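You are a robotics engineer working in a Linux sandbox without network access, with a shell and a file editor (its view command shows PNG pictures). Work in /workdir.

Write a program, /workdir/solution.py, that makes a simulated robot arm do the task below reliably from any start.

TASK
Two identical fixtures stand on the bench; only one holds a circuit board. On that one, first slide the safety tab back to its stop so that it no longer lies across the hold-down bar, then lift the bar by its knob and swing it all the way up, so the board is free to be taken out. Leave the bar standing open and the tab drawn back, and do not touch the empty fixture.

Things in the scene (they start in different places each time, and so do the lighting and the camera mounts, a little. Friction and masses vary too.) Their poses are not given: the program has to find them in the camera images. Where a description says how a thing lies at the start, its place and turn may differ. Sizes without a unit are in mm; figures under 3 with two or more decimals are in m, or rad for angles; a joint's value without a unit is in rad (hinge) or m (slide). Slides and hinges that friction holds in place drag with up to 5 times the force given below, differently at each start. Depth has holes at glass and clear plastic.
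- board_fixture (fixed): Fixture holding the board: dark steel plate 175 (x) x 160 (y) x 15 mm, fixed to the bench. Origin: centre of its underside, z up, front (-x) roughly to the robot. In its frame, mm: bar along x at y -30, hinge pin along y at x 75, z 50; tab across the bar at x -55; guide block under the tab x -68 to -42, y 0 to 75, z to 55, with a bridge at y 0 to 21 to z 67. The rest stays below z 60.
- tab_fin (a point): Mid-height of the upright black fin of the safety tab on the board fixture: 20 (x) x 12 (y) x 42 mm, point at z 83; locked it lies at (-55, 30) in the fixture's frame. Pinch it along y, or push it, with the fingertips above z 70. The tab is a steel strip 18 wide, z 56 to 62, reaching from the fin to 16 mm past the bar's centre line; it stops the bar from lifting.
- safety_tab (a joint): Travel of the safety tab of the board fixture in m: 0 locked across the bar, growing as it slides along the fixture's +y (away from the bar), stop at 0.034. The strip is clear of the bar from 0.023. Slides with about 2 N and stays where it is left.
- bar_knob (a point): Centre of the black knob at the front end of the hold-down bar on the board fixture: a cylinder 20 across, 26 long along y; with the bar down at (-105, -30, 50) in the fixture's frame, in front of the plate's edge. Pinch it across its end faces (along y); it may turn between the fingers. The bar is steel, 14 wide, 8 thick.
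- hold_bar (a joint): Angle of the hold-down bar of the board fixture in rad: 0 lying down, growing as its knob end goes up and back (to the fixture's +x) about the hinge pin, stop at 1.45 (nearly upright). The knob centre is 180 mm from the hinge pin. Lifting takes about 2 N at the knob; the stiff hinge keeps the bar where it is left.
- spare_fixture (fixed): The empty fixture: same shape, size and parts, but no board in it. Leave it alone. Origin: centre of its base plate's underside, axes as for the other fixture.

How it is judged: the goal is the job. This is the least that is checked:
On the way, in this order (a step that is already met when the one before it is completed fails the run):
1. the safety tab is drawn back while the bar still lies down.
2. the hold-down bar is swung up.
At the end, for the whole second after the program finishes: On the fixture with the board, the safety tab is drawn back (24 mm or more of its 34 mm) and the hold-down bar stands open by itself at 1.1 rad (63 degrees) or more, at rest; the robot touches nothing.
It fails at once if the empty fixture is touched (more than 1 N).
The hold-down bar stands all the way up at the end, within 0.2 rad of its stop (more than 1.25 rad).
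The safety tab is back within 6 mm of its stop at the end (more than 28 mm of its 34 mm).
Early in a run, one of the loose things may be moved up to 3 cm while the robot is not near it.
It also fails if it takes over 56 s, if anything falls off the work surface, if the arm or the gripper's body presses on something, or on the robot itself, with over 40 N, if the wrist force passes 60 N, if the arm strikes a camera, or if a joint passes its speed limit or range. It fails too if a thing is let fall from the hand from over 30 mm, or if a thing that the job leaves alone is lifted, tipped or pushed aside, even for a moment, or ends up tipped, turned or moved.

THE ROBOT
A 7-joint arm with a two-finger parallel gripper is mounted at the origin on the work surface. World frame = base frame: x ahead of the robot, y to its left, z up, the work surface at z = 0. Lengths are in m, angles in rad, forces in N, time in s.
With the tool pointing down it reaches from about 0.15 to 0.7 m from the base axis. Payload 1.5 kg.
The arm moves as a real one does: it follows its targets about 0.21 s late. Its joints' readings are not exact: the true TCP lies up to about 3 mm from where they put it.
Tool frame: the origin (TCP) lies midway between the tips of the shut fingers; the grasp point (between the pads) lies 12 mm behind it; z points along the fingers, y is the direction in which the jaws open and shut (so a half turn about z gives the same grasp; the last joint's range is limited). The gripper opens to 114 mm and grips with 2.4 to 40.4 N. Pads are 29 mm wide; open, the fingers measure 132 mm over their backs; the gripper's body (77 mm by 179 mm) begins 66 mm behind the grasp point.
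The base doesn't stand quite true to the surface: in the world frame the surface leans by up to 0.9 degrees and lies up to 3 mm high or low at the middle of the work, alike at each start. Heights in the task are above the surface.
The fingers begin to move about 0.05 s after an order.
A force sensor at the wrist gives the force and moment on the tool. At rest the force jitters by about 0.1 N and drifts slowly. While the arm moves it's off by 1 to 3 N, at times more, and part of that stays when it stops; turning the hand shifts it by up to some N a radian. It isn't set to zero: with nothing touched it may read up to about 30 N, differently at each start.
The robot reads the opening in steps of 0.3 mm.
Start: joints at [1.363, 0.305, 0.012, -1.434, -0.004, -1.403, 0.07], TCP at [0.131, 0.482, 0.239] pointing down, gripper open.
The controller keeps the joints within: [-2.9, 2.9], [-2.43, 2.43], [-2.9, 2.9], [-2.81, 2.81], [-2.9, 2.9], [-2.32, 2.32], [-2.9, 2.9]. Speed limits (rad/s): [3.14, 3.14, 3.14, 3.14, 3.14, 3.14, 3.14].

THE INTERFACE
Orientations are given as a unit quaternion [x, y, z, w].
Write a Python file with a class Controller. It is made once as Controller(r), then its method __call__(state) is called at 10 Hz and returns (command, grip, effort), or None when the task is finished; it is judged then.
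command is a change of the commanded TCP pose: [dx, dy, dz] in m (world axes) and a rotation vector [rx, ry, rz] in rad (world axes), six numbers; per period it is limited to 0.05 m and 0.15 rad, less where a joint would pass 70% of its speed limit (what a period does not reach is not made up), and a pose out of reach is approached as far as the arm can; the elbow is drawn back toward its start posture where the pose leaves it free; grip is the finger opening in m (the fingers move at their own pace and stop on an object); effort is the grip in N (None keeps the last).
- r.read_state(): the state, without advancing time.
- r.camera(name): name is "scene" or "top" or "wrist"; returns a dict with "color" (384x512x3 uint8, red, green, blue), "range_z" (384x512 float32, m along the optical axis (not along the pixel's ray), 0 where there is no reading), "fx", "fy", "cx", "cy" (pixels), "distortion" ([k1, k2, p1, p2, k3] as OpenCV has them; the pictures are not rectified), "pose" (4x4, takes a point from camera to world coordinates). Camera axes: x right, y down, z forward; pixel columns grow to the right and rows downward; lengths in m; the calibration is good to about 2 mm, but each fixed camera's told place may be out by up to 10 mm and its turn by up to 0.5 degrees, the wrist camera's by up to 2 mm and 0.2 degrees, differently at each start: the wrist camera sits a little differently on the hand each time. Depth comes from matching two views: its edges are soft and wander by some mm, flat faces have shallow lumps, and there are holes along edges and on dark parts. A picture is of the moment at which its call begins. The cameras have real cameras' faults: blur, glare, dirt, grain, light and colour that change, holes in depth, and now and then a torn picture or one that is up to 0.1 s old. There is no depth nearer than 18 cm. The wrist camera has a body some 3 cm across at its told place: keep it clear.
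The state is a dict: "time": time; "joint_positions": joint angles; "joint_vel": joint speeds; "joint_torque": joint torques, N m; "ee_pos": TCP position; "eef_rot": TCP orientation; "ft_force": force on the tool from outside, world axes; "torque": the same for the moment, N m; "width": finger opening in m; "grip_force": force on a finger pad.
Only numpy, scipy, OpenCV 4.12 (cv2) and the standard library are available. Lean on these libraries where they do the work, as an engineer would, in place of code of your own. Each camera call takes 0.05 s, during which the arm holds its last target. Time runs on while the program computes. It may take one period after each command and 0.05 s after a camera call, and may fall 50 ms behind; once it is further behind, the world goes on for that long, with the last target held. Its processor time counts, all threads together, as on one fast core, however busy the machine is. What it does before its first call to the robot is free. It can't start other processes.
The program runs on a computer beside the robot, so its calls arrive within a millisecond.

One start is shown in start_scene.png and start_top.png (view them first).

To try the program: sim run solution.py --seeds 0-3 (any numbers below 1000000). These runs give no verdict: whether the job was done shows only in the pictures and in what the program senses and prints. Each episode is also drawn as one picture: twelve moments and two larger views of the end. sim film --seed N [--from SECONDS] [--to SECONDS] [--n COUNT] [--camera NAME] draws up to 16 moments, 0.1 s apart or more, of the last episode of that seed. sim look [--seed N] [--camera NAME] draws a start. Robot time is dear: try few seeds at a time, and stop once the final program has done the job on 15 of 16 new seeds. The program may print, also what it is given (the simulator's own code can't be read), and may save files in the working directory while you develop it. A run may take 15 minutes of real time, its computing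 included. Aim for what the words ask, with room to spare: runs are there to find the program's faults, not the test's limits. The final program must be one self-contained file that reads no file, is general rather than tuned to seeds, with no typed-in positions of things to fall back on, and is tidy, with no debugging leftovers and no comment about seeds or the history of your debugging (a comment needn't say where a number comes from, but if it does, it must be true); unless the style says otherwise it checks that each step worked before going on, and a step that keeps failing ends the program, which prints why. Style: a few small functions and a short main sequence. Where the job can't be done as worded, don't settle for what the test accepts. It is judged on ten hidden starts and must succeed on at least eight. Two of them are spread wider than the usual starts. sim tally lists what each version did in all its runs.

View /workdir/start_scene.png

View /workdir/start_top.png

```bash
cd /workdir; ls -la; sim --help; sim run --help; sim look --help; sim film --help; python3 -V; nproc
```

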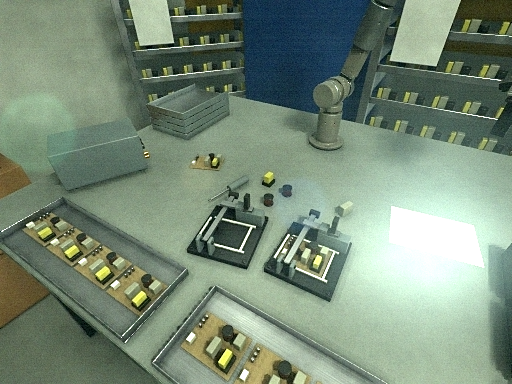

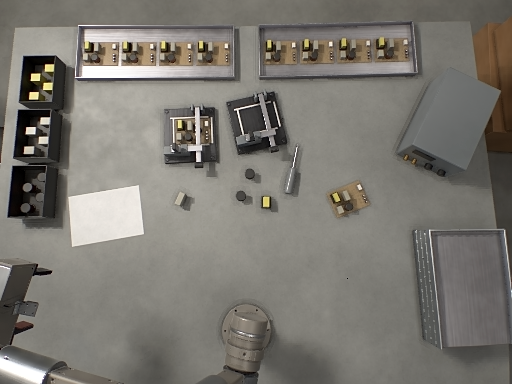

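```text
total 616
drwxr-xr-x  3 agent agent   4096 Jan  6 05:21 .
drwxr-xr-x 23 root  root    4096 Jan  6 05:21 ..
drwxr-xr-x  2 agent agent   4096 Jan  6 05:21 pics
-rw-r--r--  1 agent agent 387658 Jan  1  1970 start_scene.png
-rw-r--r--  1 agent agent 227067 Jan  1  1970 start_top.png
usage: sim [-h] {run,look,film,tally} ...

positional arguments:
  {run,look,film,tally}

options:
  -h, --help            show this help message and exit
usage: sim run [-h] [--seeds SEEDS] [--film] program

positional arguments:
  program

options:
  -h, --help     show this help message and exit
  --seeds SEEDS
  --film
usage: sim look [-h] [--seed SEED] [--camera CAMERA]

options:
  -h, --help       show this help message and exit
  --seed SEED
  --camera CAMERA
usage: sim film [-h] [--seed SEED] [--from START] [--to STOP] [--n N]
                [--camera CAMERA]

options:
  -h, --help       show this help message and exit
  --seed SEED
  --from START
  --to STOP
  --n N
  --camera CAMERA
Python 3.13.15
4
```

```bash
cd /workdir; for s in 1 2 3 4 5 6; do sim look --seed $s --camera top; done; sim look --seed 1 --camera wrist; ls pics
cat > grab.py <<'E'
import numpy as np, pickle, time
class Controller:
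    def __init__(s,r):
        s.r=r
    def __call__(s,st):
        d={n:[s.r.camera(n) for _ in range(2)] for n in("top","scene","wrist")}
        d['st']=st
        print(st)
        for n in("top","scene","wrist"):
            c=d[n][0]; print(n,{k:v for k,v in c.items() if k not in('color','range_z')})
        pickle.dump(d,open('g_%d.pkl'%(time.time()*1000),'wb'))
        return None
E
sim run grab.py --seeds 0; ls
```

```text
picture: /workdir/pics/look_1.png
picture: /workdir/pics/look_2.png
picture: /workdir/pics/look_3.png
picture: /workdir/pics/look_4.png
picture: /workdir/pics/look_5.png
picture: /workdir/pics/look_6.png
picture: /workdir/pics/look_7.png
look_1.png
look_2.png
look_3.png
look_4.png
look_5.png
look_6.png
look_7.png
seed 0: ran (1.6 s)
  peaks (forces smoothed over 0.04 s; joint_speed as a share of its limit): {'wrist_N': 0.73, 'joint_speed': 0.01}
  printed:
    {'time': 0.0, 'joint_positions': array([ 1.36173321e+00,  3.09354624e-01,  1.45203983e-02, -1.43865588e+00,
            8.27089091e-04, -1.40180110e+00,  6.94737513e-02]), 'joint_vel': array([-0.01084129,  0.00389331, -0.00101087, -0.00101707, -0.02249811,
           -0.00369806, -0.00913925]), 'joint_torque': array([ 4.38895813e-02, -1.52926031e+01, -5.69822349e-01,  8.27796770e+00,
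           -3.64727930e-01, -2.58630983e-01,  4.55903960e-03]), 'ee_pos': array([0.12901731, 0.48170228, 0.234308  ]), 'eef_rot': array([ 7.94265512e-01,  6.07551382e-01, -4.80228249e-03,  7.43911365e-04]), 'ft_force': array([  7.16019244,  14.03511434, -23.52624495]), 'torque': array([ 0.36551441, -0.44388251, -0.15527222]), 'grip_force': 0.0, 'width': 0.11416299999999999}
    top {'fx': 393.92, 'fy': 393.92, 'cx': 254.78000000000003, 'cy': 160.3, 'distortion': array([ 0.16, -0.22,  0.  ,  0.  ,  0.  ]), 'pose': array([[-0.02863776, -0.97711577,  0.21077158,  0.2558027 ],
           [-0.99958548,  0.02861728, -0.00314793, -0.0206264 ],
           [-0.00295581, -0.21077436, -0.97753027,  1.19242216],
           [ 0.        ,  0.        ,  0.        ,  1.        ]])}
    scene {'fx': 278.93333333333334, 'fy': 278.93333333333334, 'cx': 255.76666666666668, 'cy': 191.76666666666668, 'distortion': array([0., 0., 0., 0., 0.]), 'pose': array([[-0.52851297,  0.55236589, -0.64464406,  0.99104647],
           [ 0.84889265,  0.35052452, -0.3956183 ,  0.30448028],
           [ 0.0074375 , -0.756323  , -0.6541561 ,  0.58777058],
           [ 0.        ,  0.        ,  0.        ,  1.        ]])}
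    wrist {'fx': 314.064, 'fy': 313.24, 'cx': 253.82800000000003, 'cy': 194.172, 'distortion': array([-5.113e-02,  5.475e-02, -3.000e-05,  4.200e-04, -1.768e-02]), 'pose': array([[ 0.96542192, -0.24962458, -0.07515382,  0.13602013],
           [-0.26064545, -0.9297386 , -0.26009629,  0.55818369],
           [-0.00494698,  0.27069116, -0.96265353,  0.39727818],
           [ 0.        ,  0.        ,  0.        ,  1.        ]])}
1 run
g_1799212932036.pkl
grab.py
pics
start_scene.png
start_top.png
```

```bash
cd /workdir; python3 -c "
import cv2,numpy as np,pickle,glob
im=[cv2.imread('pics/look_%d.png'%i) for i in range(1,7)]
print(im[0].shape)
cv2.imwrite('m.png',np.vstack([np.hstack(im[:3]),np.hstack(im[3:])]))
d=pickle.load(open(glob.glob('g_*')[0],'rb'))
rows=[]
for n in ('top','scene','wrist'):
    c=d[n][0]; z=c['range_z']; v,u=np.mgrid[:384,:512]
    K=np.array([[c['fx'],0,c['cx']],[0,c['fy'],c['cy']],[0,0,1]])
    p=cv2.undistortPoints(np.stack([u,v],-1).reshape(-1,1,2).astype('f4'),K,c['distortion']).reshape(384,512,2)
    P=np.dstack([p*z[...,None],z])@c['pose'][:3,:3].T+c['pose'][:3,3]
    h=cv2.applyColorMap(np.clip((P[...,2]+.02)/.13*255,0,255).astype('u1'),cv2.COLORMAP_TURBO);h[z==0]=0
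    rows.append(np.vstack([c['color'][...,::-1],h]))
cv2.imwrite('d.png',np.hstack(rows))
"
```

View /workdir/m.png

View /workdir/d.png

```text
(384, 512, 3)
```

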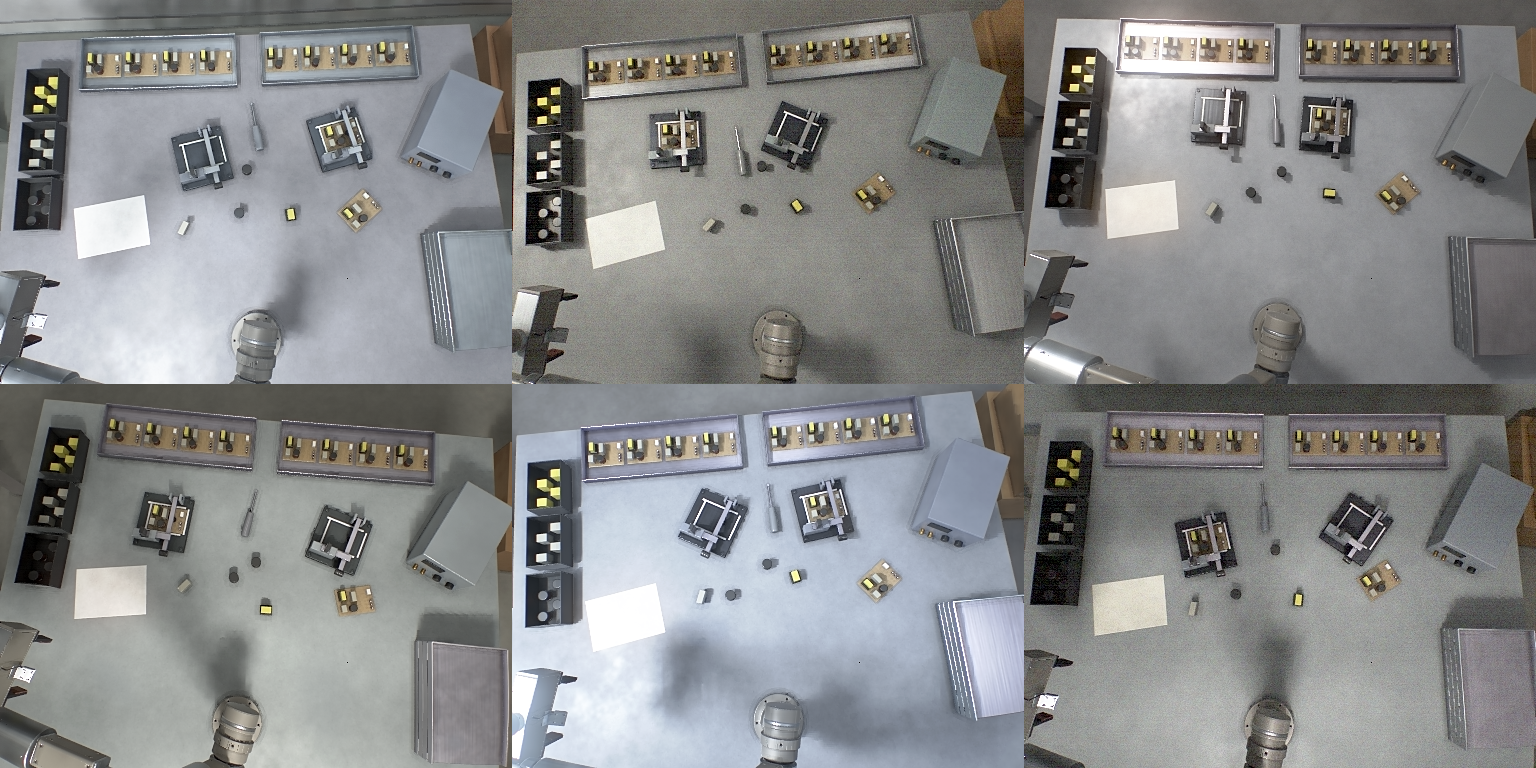

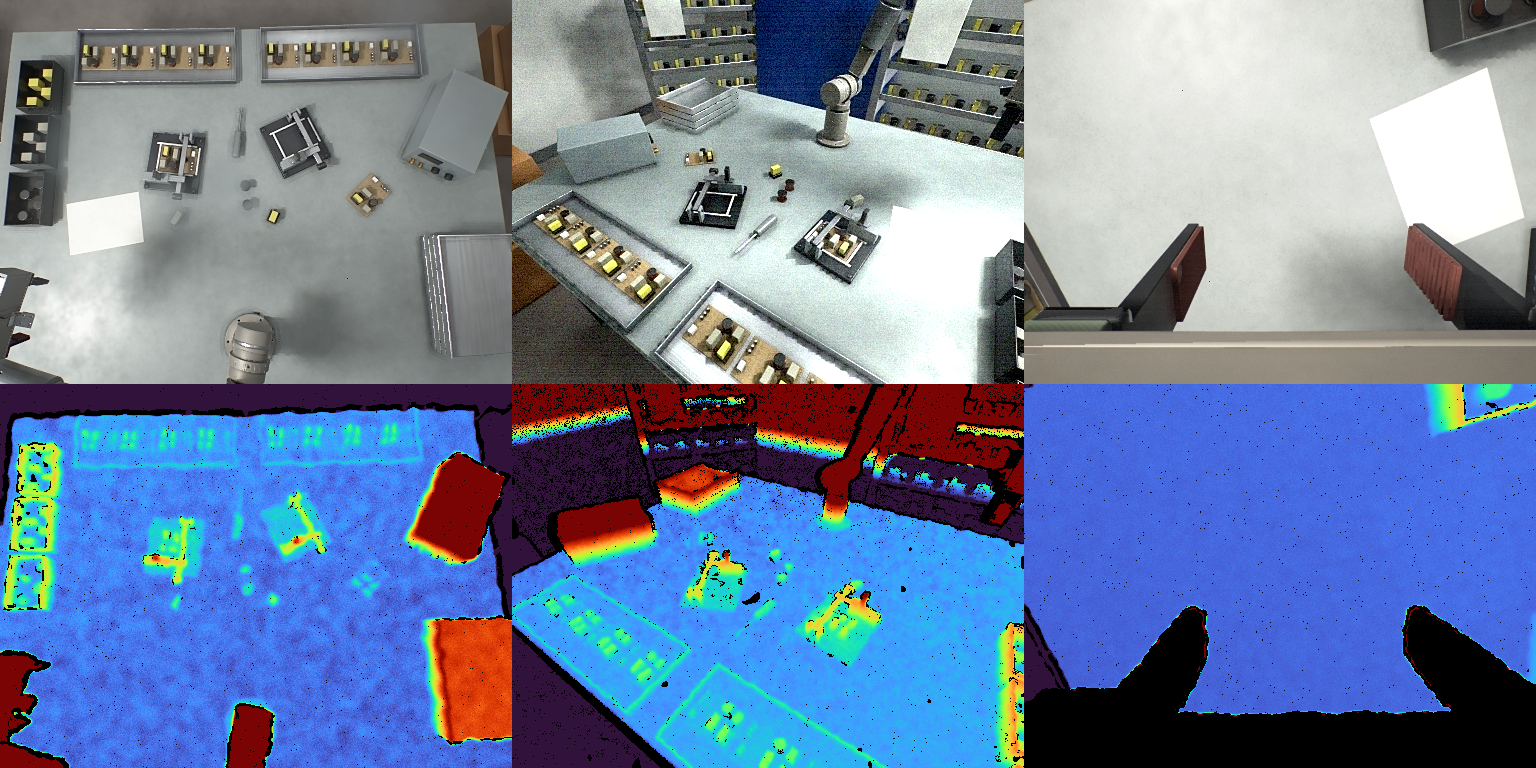

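```bash
cd /workdir; cat > common.py <<'E'
import cv2, numpy as np
from scipy.spatial.transform import Rotation as Rot
def cloud(c):
    z=c['range_z']; v,u=np.mgrid[:384,:512]
    K=np.array([[c['fx'],0,c['cx']],[0,c['fy'],c['cy']],[0,0,1]])
    p=cv2.undistortPoints(np.stack([u,v],-1).reshape(-1,1,2).astype('f4'),K,c['distortion']).reshape(384,512,2)
    return np.dstack([p*z[...,None],z])@c['pose'][:3,:3].T+c['pose'][:3,3], z>0
def plane(P):
    q=P[(np.abs(P[:,2])<.04)][::7]; A=np.c_[q[:,:2],np.ones(len(q))]
    k=np.array([0,0,np.median(q[:,2])])
    for t in(.015,.008,.005,.004):
        m=np.abs(A@k-q[:,2])<t; k=np.linalg.lstsq(A[m],q[m,2],rcond=None)[0]
    return k
BOX=[(-87.5,87.5,-80,80,15),(-115,85,-37,-23,54),(-115,-95,-43,-17,60),(-68,-42,0,75,55),(-64,-46,-46,30,62),(-68,-42,0,21,67),(-65,-45,24,36,104)]
def coarse(c):
    P,ok=cloud(c); P=P[ok]; k=plane(P); h=P[:,2]-P[:,:2]@k[:2]-k[2]
    res=.005; ij=np.floor((P[:,:2]-[0.1,-.6])/res).astype(int); m=(ij>=0).all(1)&(ij[:,0]<160)&(ij[:,1]<240)
    idx=ij[m,0]*240+ij[m,1]
    n=np.bincount(idx,minlength=160*240).reshape(160,240).astype('f4'); s=np.bincount(idx,np.clip(h[m],-.01,.12),160*240).reshape(160,240).astype('f4')
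    H=cv2.GaussianBlur(s,(0,0),1)/(cv2.GaussianBlur(n,(0,0),1)+1e-4)
    g=np.arange(-26,27)*5.; X,Y=np.meshgrid(g,g,indexing='ij'); S=[];yaws=np.radians(np.arange(-80,81,4))
    for a in yaws:
        x=np.cos(a)*X+np.sin(a)*Y;y=-np.sin(a)*X+np.cos(a)*Y;T=np.zeros_like(X,'f4')
        for x0,x1,y0,y1,z in BOX: T[(x>=x0)&(x<=x1)&(y>=y0)&(y<=y1)]=z/1000
        S.append(cv2.matchTemplate(H,cv2.GaussianBlur(T,(0,0),1.5),cv2.TM_CCOEFF_NORMED))
    S=np.array(S);out=[]
    for _ in range(4):
        a,i,j=np.unravel_index(S.argmax(),S.shape);out.append((.1+(i+26.5)*res,-.6+(j+26.5)*res,yaws[a],S[a,i,j]));S[:,max(i-28,0):i+28,max(j-28,0):j+28]=-1
    return out,k
E
python3 -c "
from common import *
import pickle,glob,time
d=pickle.load(open(glob.glob('g_*')[0],'rb'))
t=time.time();o,k=coarse(d['top'][0]);print(np.round(o,3),k,time.time()-t)
o,k=coarse(d['scene'][0]);print(np.round(o,3),k)
st=d['st'];R=Rot.from_quat(st['eef_rot']).as_matrix();print(R);p=d['wrist'][0]['pose'];print(R.T@(p[:3,3]-st['ee_pos']),R.T@p[:3,:3])
"
```

```text
[[ 0.568 -0.152  0.419  0.969]
 [ 0.518  0.223 -0.14   0.967]
 [ 0.322 -0.142 -1.187  0.456]
 [ 0.268  0.442 -0.419  0.426]] [ 0.00735769  0.00180084 -0.00323346] 0.09203267097473145
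[[ 0.493  0.218 -0.07   0.877]
 [ 0.542 -0.157  0.419  0.823]
 [ 0.232  0.402 -0.628  0.484]
 [ 0.682 -0.157 -0.07   0.406]] [0.00308986 0.0054345  0.00451598]
[[ 0.26171651  0.96512136 -0.00672465]
 [ 0.96510707 -0.26176153 -0.00701699]
 [-0.0085325  -0.00465354 -0.99995277]]
[ 0.07425495 -0.01401971 -0.16354624] [[ 1.15829550e-03 -9.64937847e-01 -2.62475924e-01]
 [ 9.99999289e-01  1.19211437e-03  3.03967293e-05]
 [ 2.83570366e-04 -2.62475773e-01  9.64938541e-01]]
```

```bash
cd /workdir; (cat common.py; cat <<'E'
import pickle,time
class Controller:
    def __init__(s,r):
        s.r=r; s.g=s.main(); st=r.read_state(); s.p=st['ee_pos'].copy(); s.R=Rot.from_quat(st['eef_rot']); s.grip=.114; s.log=[]
    def __call__(s,st):
        s.st=st; s.log.append((dict(st),s.p.copy(),s.R.as_quat()))
        return next(s.g,None)
    def move(s,p,R,v=.25,w=.8):
        p0,R0=s.p,s.R; rv=(R*R0.inv()).as_rotvec(); n=int(np.ceil(15*max(np.linalg.norm(p-p0)/v,np.linalg.norm(rv)/w)))+1
        for t in np.arange(1,n+1)/n:
            u=t*t*(3-2*t); q=p0+u*(p-p0); Q=Rot.from_rotvec(u*rv)*R0
            c=np.r_[q-s.p,(Q*s.R.inv()).as_rotvec()]; s.p,s.R=q,Q
            yield c,s.grip,None
        for _ in range(7): yield np.zeros(6),s.grip,None
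        print(round(s.st['time'],1),np.round((s.st['ee_pos']-p)*1000,1),np.round((Rot.from_quat(s.st['eef_rot'])*R.inv()).as_rotvec(),3),np.round(s.st['joint_positions'],2),np.round(s.st['ft_force'],1))
    def main(s):
        d={'top':[s.r.camera('top') for _ in range(2)],'w':[]}
        o,k=coarse(d['top'][0]); print(np.round(o,3),k); d['o']=o
        for x,y,a,_ in sorted(o[:2],key=lambda f:-f[1]):
            F=Rot.from_euler('z',a)
            for tilt,off in((0,(-.06,0,.19)),(.26,(-.075,-.014,.17)),(.5,(-.08,-.014,.25))):
                R=F*Rot.from_euler('y',-tilt)*Rot.from_euler('x',np.pi)
                yield from s.move(np.array([x,y,0])+F.apply(off),R)
                d['w'].append(([s.r.camera('wrist') for _ in range(3)],dict(s.st),(x,y,a)))
        d['log']=s.log
        pickle.dump(d,open('w_%d.pkl'%(time.time()*1000),'wb'))
E
) > grab.py; sim run grab.py --seeds 1-2
python3 -c "
from common import *
import pickle,glob
for n,f in enumerate(sorted(glob.glob('w_*'))):
  d=pickle.load(open(f,'rb'));rows=[]
  for cs,st,_ in d['w']:
    c=cs[0];P,ok=cloud(c)
    h=cv2.applyColorMap(np.clip((P[...,2]+.02)/.13*255,0,255).astype('u1'),cv2.COLORMAP_TURBO);h[~ok]=0
    rows.append(np.vstack([c['color'][...,::-1],h]))
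  cv2.imwrite('d%d.png'%n,np.vstack([np.hstack(rows[:3]),np.hstack(rows[3:])]))
"
```

View /workdir/d0.png

```text
seed 1: ran (14.7 s)
  peaks (forces smoothed over 0.04 s; joint_speed as a share of its limit): {'wrist_N': 1.58, 'joint_speed': 0.28}
  printed:
    [[ 0.528  0.168  0.209  0.967]
     [ 0.568 -0.272  0.279  0.948]
     [ 0.243  0.458 -0.419  0.469]
     [ 0.328 -0.342 -1.396  0.426]] [ 0.00651805  0.0078577  -0.01523184]
    3.8 [3.6 1.5 4. ] [-0.003 -0.01  -0.   ] [ 0.55  0.36 -0.22 -1.5   0.07 -1.28  0.12] [ -1.7 -13.6  -6.5]
    5.2 [2.1 0.9 4.2] [-0.003 -0.008 -0.002] [ 0.58  0.16 -0.21 -1.85 -0.02 -0.87  0.19] [ -2.6 -13.8  -7.2]
    6.7 [2.2 0.9 4. ] [-0.002 -0.009 -0.003] [ 0.62 -0.07 -0.16 -1.94 -0.19 -0.78  0.35] [ -3.  -14.1  -8. ]
    10.3 [3.9 0.5 2.8] [-0.002 -0.009  0.   ] [-0.37  0.55 -0.14 -1.21  0.08 -1.38 -0.79] [ -1.6 -13.9  -6.4]
    11.8 [3.4 2.7 4.2] [-0.001 -0.009  0.002] [-0.57  0.43 -0.04 -1.45  0.25 -1.1  -0.98] [ -2.3 -14.1  -7.2]
    13.2 [2.5 1.4 3.9] [-0.001 -0.009 -0.   ] [-0.76  0.29  0.04 -1.47  0.46 -1.12 -1.15] [ -2.5 -14.   -7.8]
seed 2: ran (14.2 s)
  peaks (forces smoothed over 0.04 s; joint_speed as a share of its limit): {'wrist_N': 1.37, 'joint_speed': 0.3}
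  printed:
    [[ 0.592 -0.122 -0.559  0.958]
     [ 0.617  0.258 -0.07   0.956]
     [ 0.438 -0.322 -0.279  0.539]
     [ 0.243  0.462 -0.279  0.479]] [ 0.01327075  0.00128345 -0.00191386]
    3.9 [3.3 1.5 2.8] [-0.006 -0.007 -0.   ] [ 0.56  0.63 -0.12 -1.08  0.06 -1.43  0.53] [ -2.3  -6.1 -20.3]
    5.3 [ 3.  -1.5  4.3] [-0.006 -0.008 -0.006] [ 0.68  0.44 -0.17 -1.48 -0.1  -1.01  0.66] [ -2.4  -6.4 -20.5]
    6.8 [ 3.  -1.   4.1] [-0.005 -0.008 -0.006] [ 0.84  0.28 -0.22 -1.59 -0.34 -0.91  0.87] [ -2.   -5.9 -20.9]
    9.8 [3.6 0.9 3.2] [-0.009 -0.005 -0.   ] [-0.01  0.47 -0.14 -1.34  0.06 -1.34  0.41] [ -2.9  -5.8 -20.5]
    11.3 [2.1 0.8 4.2] [-0.008 -0.004 -0.002] [ 0.11  0.29 -0.18 -1.7  -0.1  -0.93  0.56] [ -3.   -5.6 -20.5]
    12.8 [2.2 0.6 4. ] [-0.007 -0.005 -0.004] [ 0.23  0.1  -0.19 -1.8  -0.36 -0.85  0.8 ] [ -2.9  -5.7 -20.7]
seed 1 drawn, picture: /workdir/pics/film_3_1.png
seed 2 drawn, picture: /workdir/pics/film_3_2.png
2 run
```

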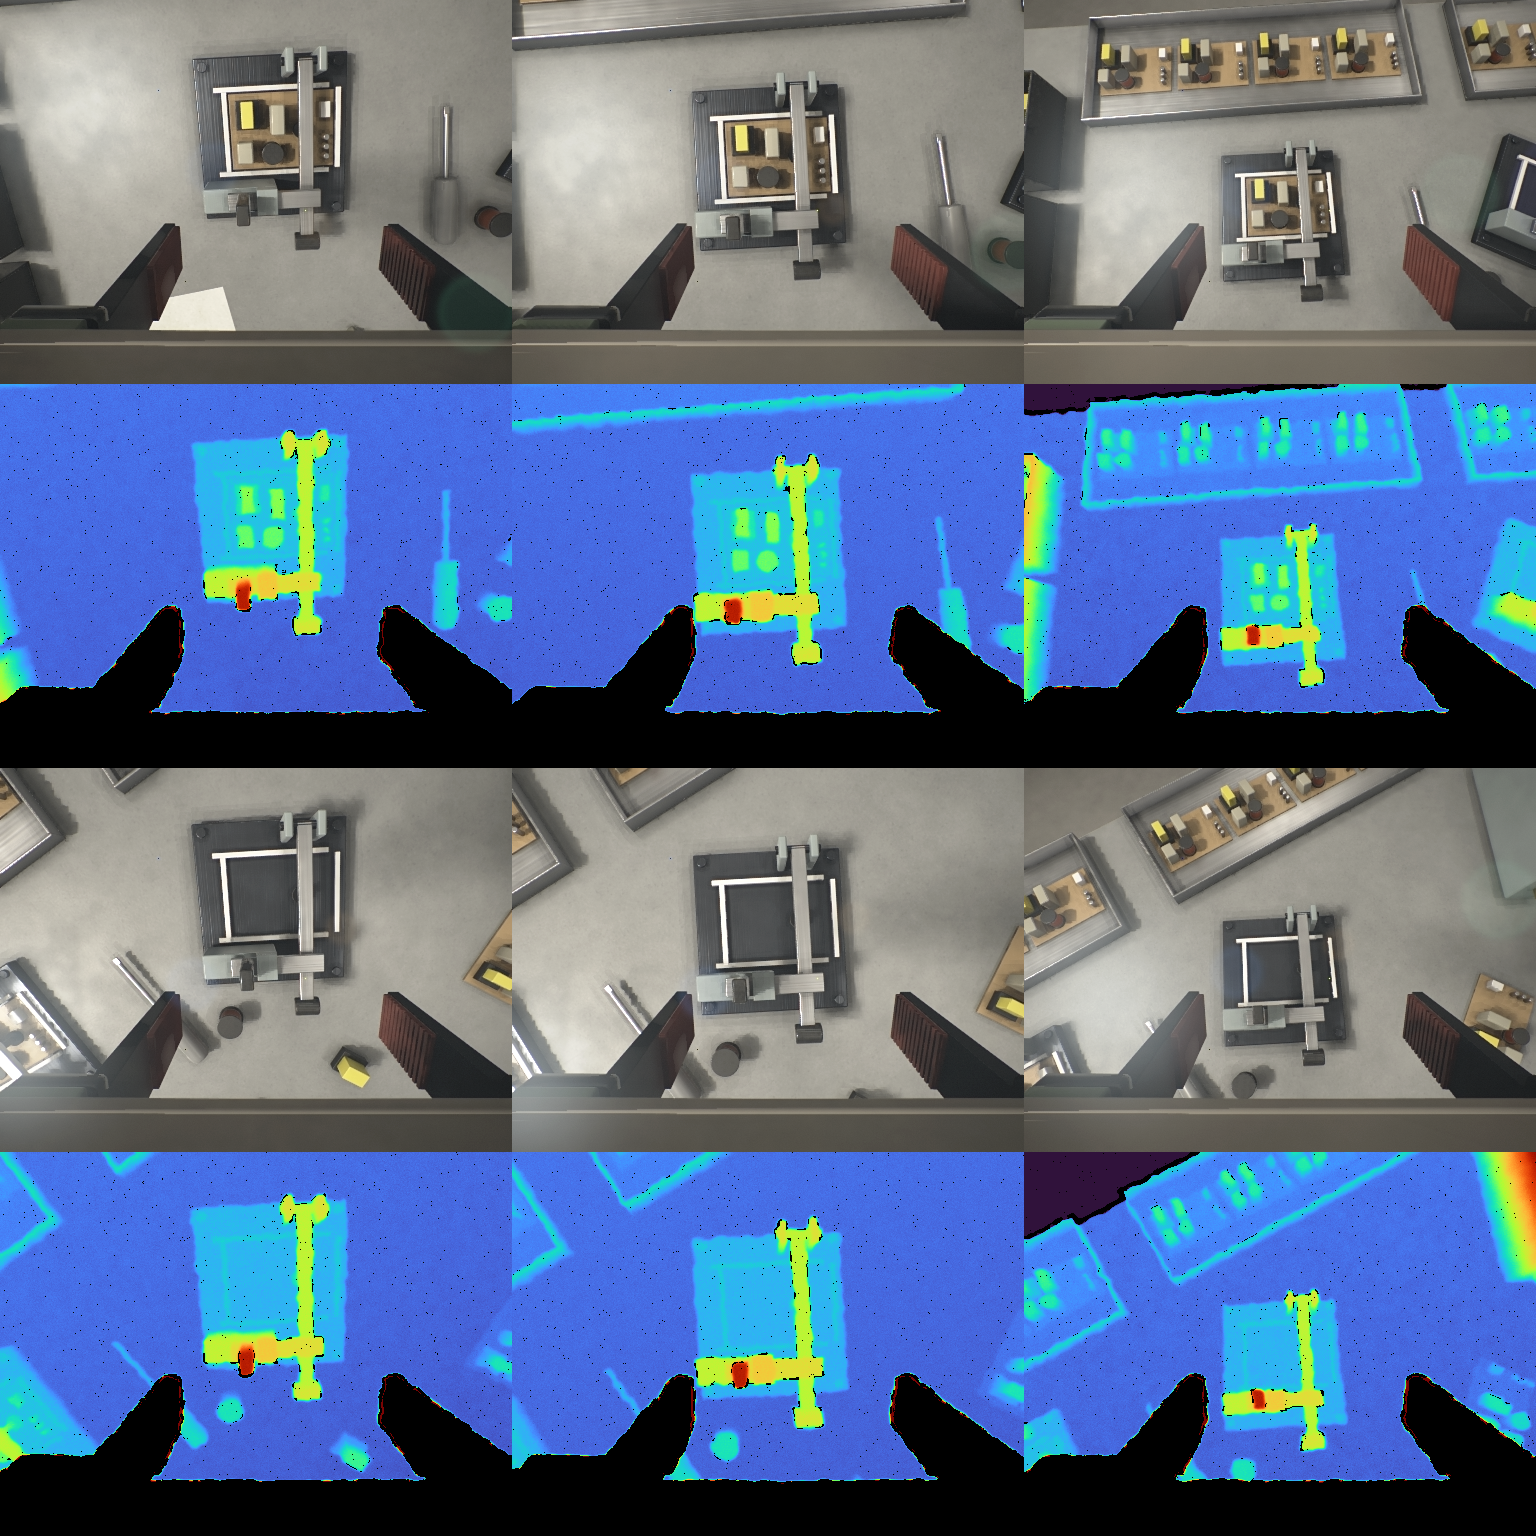

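```bash
cd /workdir; cat > an.py <<'E'
from common import *
import pickle,glob
rows=[]
for n,f in enumerate(sorted(glob.glob('w_*'))):
  d=pickle.load(open(f,'rb'))
  for i,(cs,st,(x,y,a)) in enumerate(d['w']):
    P,ok=cloud(cs[0]);col=cs[0]['color'][ok];P=P[ok];k=plane(P);print(k, k@[x,y,1])
    if i%3!=1: continue
    nrm=np.r_[-k[:2],1];nrm/=np.linalg.norm(nrm);ex=np.array([np.cos(a),np.sin(a),0]);ex-=nrm*(ex@nrm);F=np.c_[ex,np.cross(nrm,ex),nrm]
    Q=(P-[x,y,k@[x,y,1]])@F*1000
    o=np.argsort(Q[:,2]);Q=Q[o];col=col[o]
    im=np.zeros((600,480,3),'u1');ic=im.copy()
    cm=cv2.applyColorMap(np.clip(Q[:,2]/110*255,0,255).astype('u1'),cv2.COLORMAP_TURBO)[:,0]
    for q,c,c2 in zip(Q,cm,col):
        if abs(q[0])<150 and abs(q[1])<120:
            pt=(int(240-2*q[1]),int(300-2*q[0]));cv2.circle(im,pt,1,c.tolist(),-1);cv2.circle(ic,pt,2,c2[::-1].tolist(),-1)
    for x0,x1,y0,y1,z in BOX: cv2.rectangle(im,(int(240-2*y0),int(300-2*x0)),(int(240-2*y1),int(300-2*x1)),(255,255,255))
    rows.append(np.vstack([im,ic]))
cv2.imwrite('m.png',np.hstack(rows))
E
python3 an.py
```

View /workdir/m.png

View /workdir/pics/film_3_2.png

```text
[ 0.00823817  0.00076885 -0.00887197] -0.0035869201911785343
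[ 0.01150121 -0.00057537 -0.01040636] -0.003452519484482462
[ 0.01630805 -0.00267143 -0.0128877 ] -0.00350537551665292
[ 0.00879565 -0.00014258 -0.0088432 ] -0.0036143162810997704
[ 0.00846496 -0.00171732 -0.00881361] -0.003587746622215033
[ 0.01193021 -0.00294195 -0.01096205] -0.0035330148392215986
[ 0.00715483  0.00255314 -0.00712645] -0.0029246207325466737
[ 0.00764079  0.00020775 -0.00678536] -0.0027200498147304554
[ 0.01231488 -0.00144232 -0.00880811] -0.0025536003940448675
[ 0.00721528  0.00024021 -0.00695554] -0.002926324611266742
[ 0.009643   -0.00177298 -0.00876897] -0.0028134315435448237
[ 0.01584121 -0.00361008 -0.01254585] -0.0025722137987442446
```

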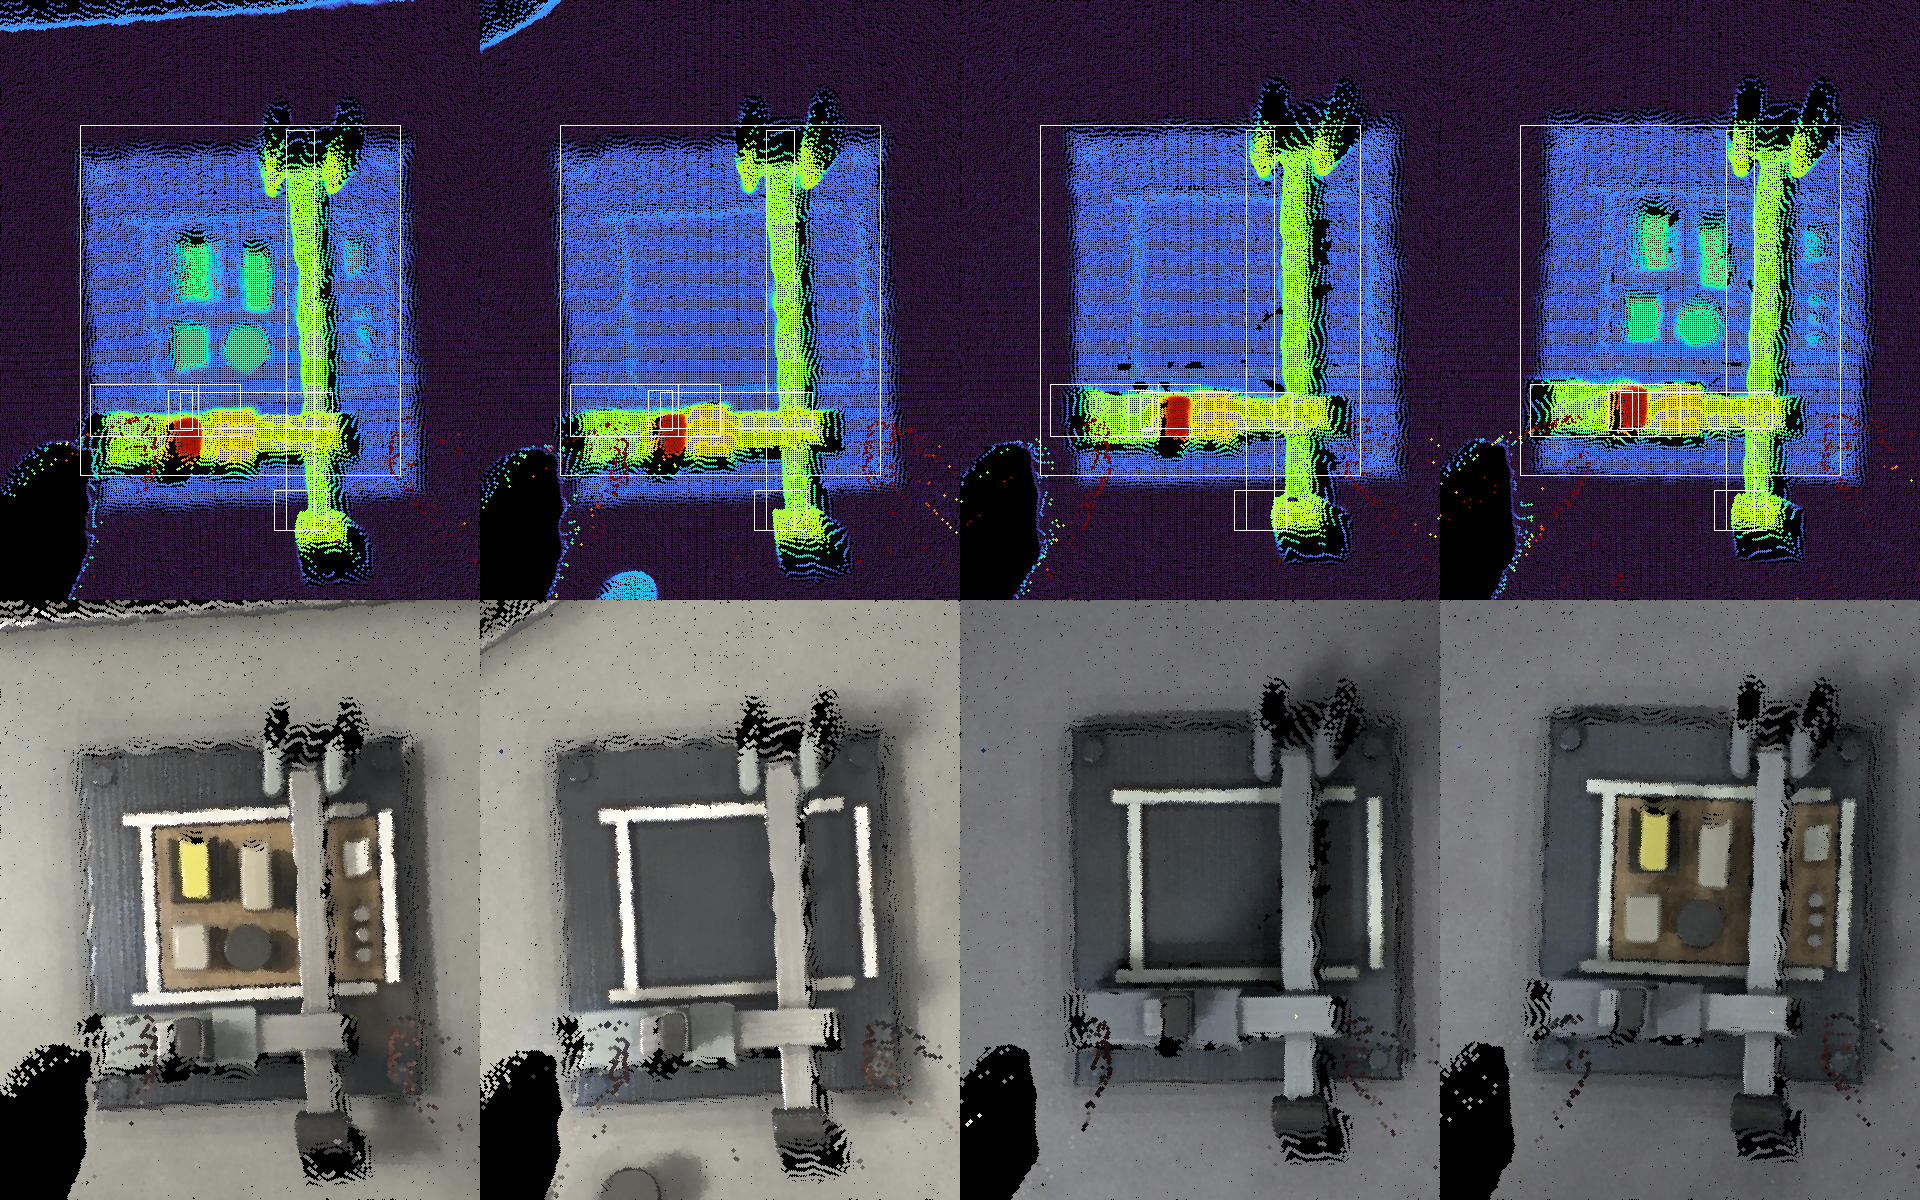

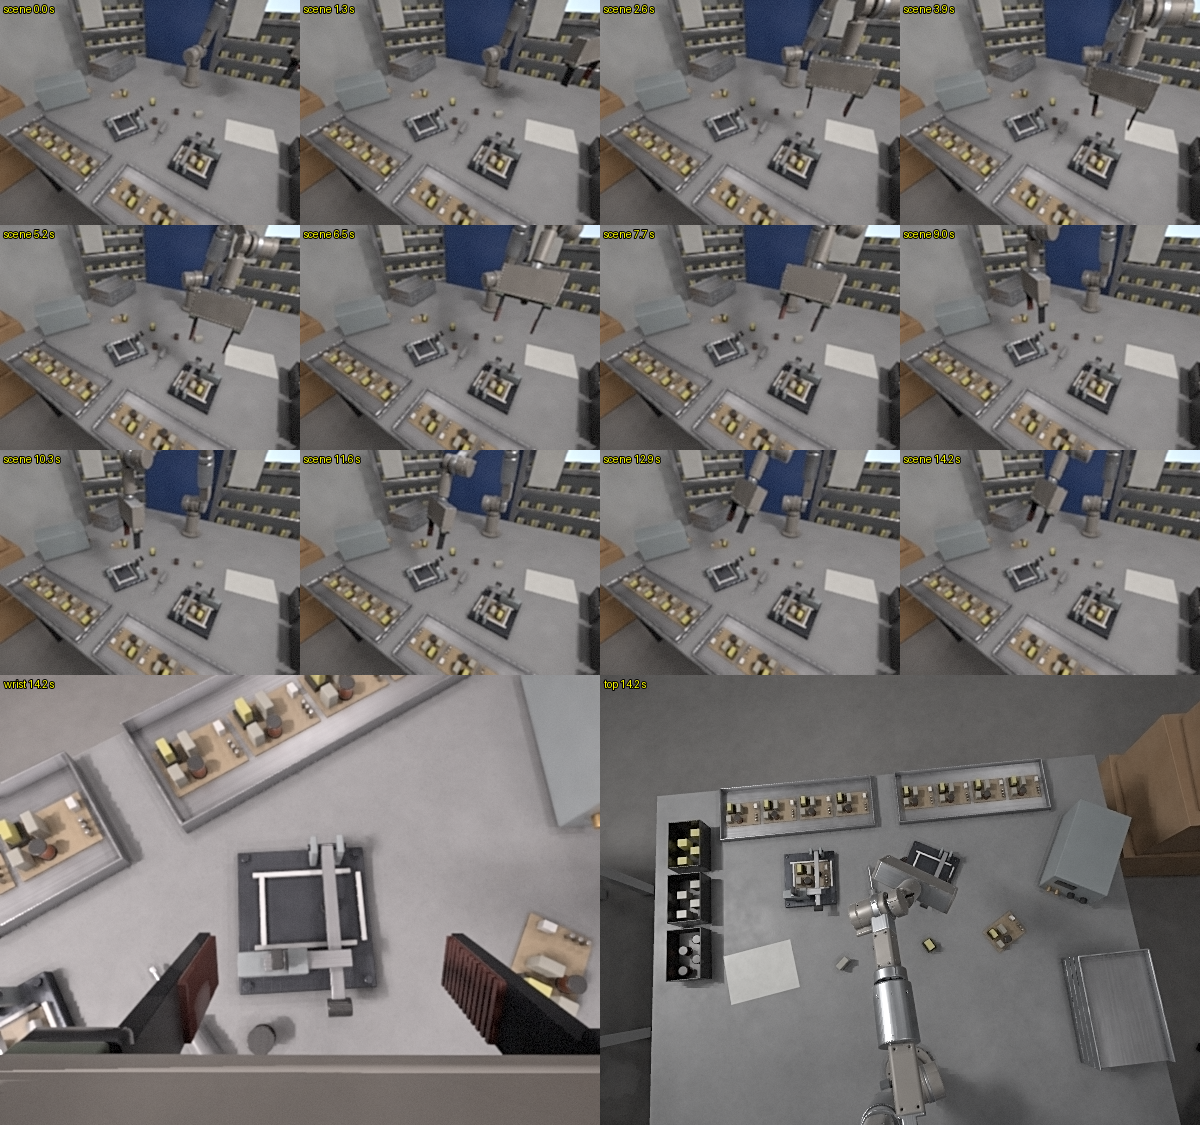

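```bash
cd /workdir; cat > kin.py <<'E'
from common import *
import pickle,glob
from scipy.optimize import least_squares
L=[]
for f in sorted(glob.glob('w_*')): d=pickle.load(open(f,'rb'));L+=d['log']
def fk(q,p,sg):
    R=np.eye(3);x=np.zeros(3)
    for i,(ax,l) in enumerate(zip('zyzyzyz',[p[0],0,p[1],0,p[2],0,p[3]])):
        R=R@Rot.from_euler(ax,sg[i]*q[i]).as_matrix(); x=x+R@[{2:p[4],3:p[5],5:p[6]}.get(i,0),0,l]
    return x
for sg in([1,1,1,-1,1,-1,1],[1,1,1,-1,-1,-1,1]):
    r=least_squares(lambda p:np.concatenate([fk(s['joint_positions'],p,sg)-s['ee_pos'] for s,_,_ in L[::4]]),[.3,.4,.4,.2,0,0,0]);print(r.x.round(4),np.abs(r.fun).max())
for s,p,q in d['log'][:60:2]: print(round(s['time'],2),((s['ee_pos']-p)*1000).round(1),s['ft_force'].round(1))
for f in sorted(glob.glob('w_*')):
  d=pickle.load(open(f,'rb'))
  for cs,st,(x,y,a) in d['w'][1::3]:
    P,ok=cloud(cs[0]);k=plane(P[ok]);h=(P[...,2]-P[...,:2]@k[:2]-k[2])*ok
    n,lab,stt,_=cv2.connectedComponentsWithStats((h>.012).astype('u1'))
    print([(int(stt[i,4]),int(1000*np.percentile(h[lab==i],97))) for i in range(1,n) if stt[i,4]>150])
E
python3 kin.py
```

```text
[0.498  0.3821 0.4169 0.3336 0.0232 0.2148 0.003 ] 0.040804319136311565
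[ 0.2577  0.1496  0.3423  0.0546 -0.0642  0.1019 -0.2408] 0.09760225597556094
0.0 [0. 0. 0.] [  2.2 -13.2  -6.1]
0.3 [-4.   3.9  0.5] [  1.8 -13.3  -6.3]
0.5 [-11.8  12.4   3.6] [  1.8 -12.7  -6.1]
0.7 [-16.5  18.4   6. ] [  1.9 -13.3  -7.2]
0.9 [-21.2  23.7   7.4] [  1.4 -13.2  -6.5]
1.1 [-25.3  28.1   8.1] [  0.3 -13.5  -6.5]
1.3 [-28.5  31.4   8.5] [  0.5 -13.8  -5.3]
1.5 [-30.5  33.5   8.7] [  0.5 -14.   -6.7]
1.7 [-31.4  34.4   8.9] [ -0.5 -14.4  -7.1]
1.9 [-31.   33.9  11.1] [  0.1 -13.5  -5.4]
2.1 [-30.8  29.7   9.2] [ -0.7 -13.9  -6.8]
2.3 [-28.2  26.4   8.6] [  0.1 -13.7  -6.3]
2.5 [-24.5  22.3   8.2] [ -0.6 -13.5  -6.4]
2.7 [-19.4  17.1   7.5] [ -1.4 -14.6  -5.8]
2.9 [-11.9   9.9   7. ] [ -1.9 -13.9  -6.4]
3.1 [-3.8  4.9  5.4] [ -1.8 -14.   -6.6]
3.3 [0.9 1.8 4.3] [ -2.  -13.8  -6.6]
3.5 [2.2 1.3 3.5] [ -2.1 -13.5  -6.6]
3.7 [3.2 1.5 3.2] [ -2.  -13.7  -6.8]
4.05 [3.7 2.2 5.7] [ -1.8 -13.4  -6.5]
4.25 [ 7.5  6.2 11.3] [ -1.5 -14.6  -6.6]
4.45 [ 5.8  7.7 12.2] [ -2.2 -13.7  -6.3]
4.65 [1.8 2.4 6.9] [ -2.2 -14.4  -6.9]
4.85 [1.4 0.1 4.9] [ -2.3 -13.8  -7. ]
5.05 [1.9 0.7 4.3] [ -2.7 -13.8  -7.1]
5.25 [2.1 0.9 4.2] [ -2.6 -13.8  -7.2]
5.6 [  3.5   0.6 -14.1] [ -2.4 -13.2  -8. ]
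5.8 [  4.8  -0.1 -31.2] [ -2.3 -13.7  -8. ]
6.0 [  4.1  -0.3 -18.5] [ -3.8 -14.8  -7. ]
6.2 [ 2.6 -0.8  0.2] [ -3.3 -13.7  -7.5]
[(4006, 23), (23948, 67), (1579, 29), (351, 19), (645, 29)]
[(1310, 23), (1264, 23), (23967, 66), (177, 27), (202, 16), (187, 175), (538, 29), (1032, 24), (666, 29), (466, 52)]
[(1972, 26), (23711, 66), (395, 153)]
[(1980, 26), (1594, 24), (23900, 66), (6548, 134)]
```

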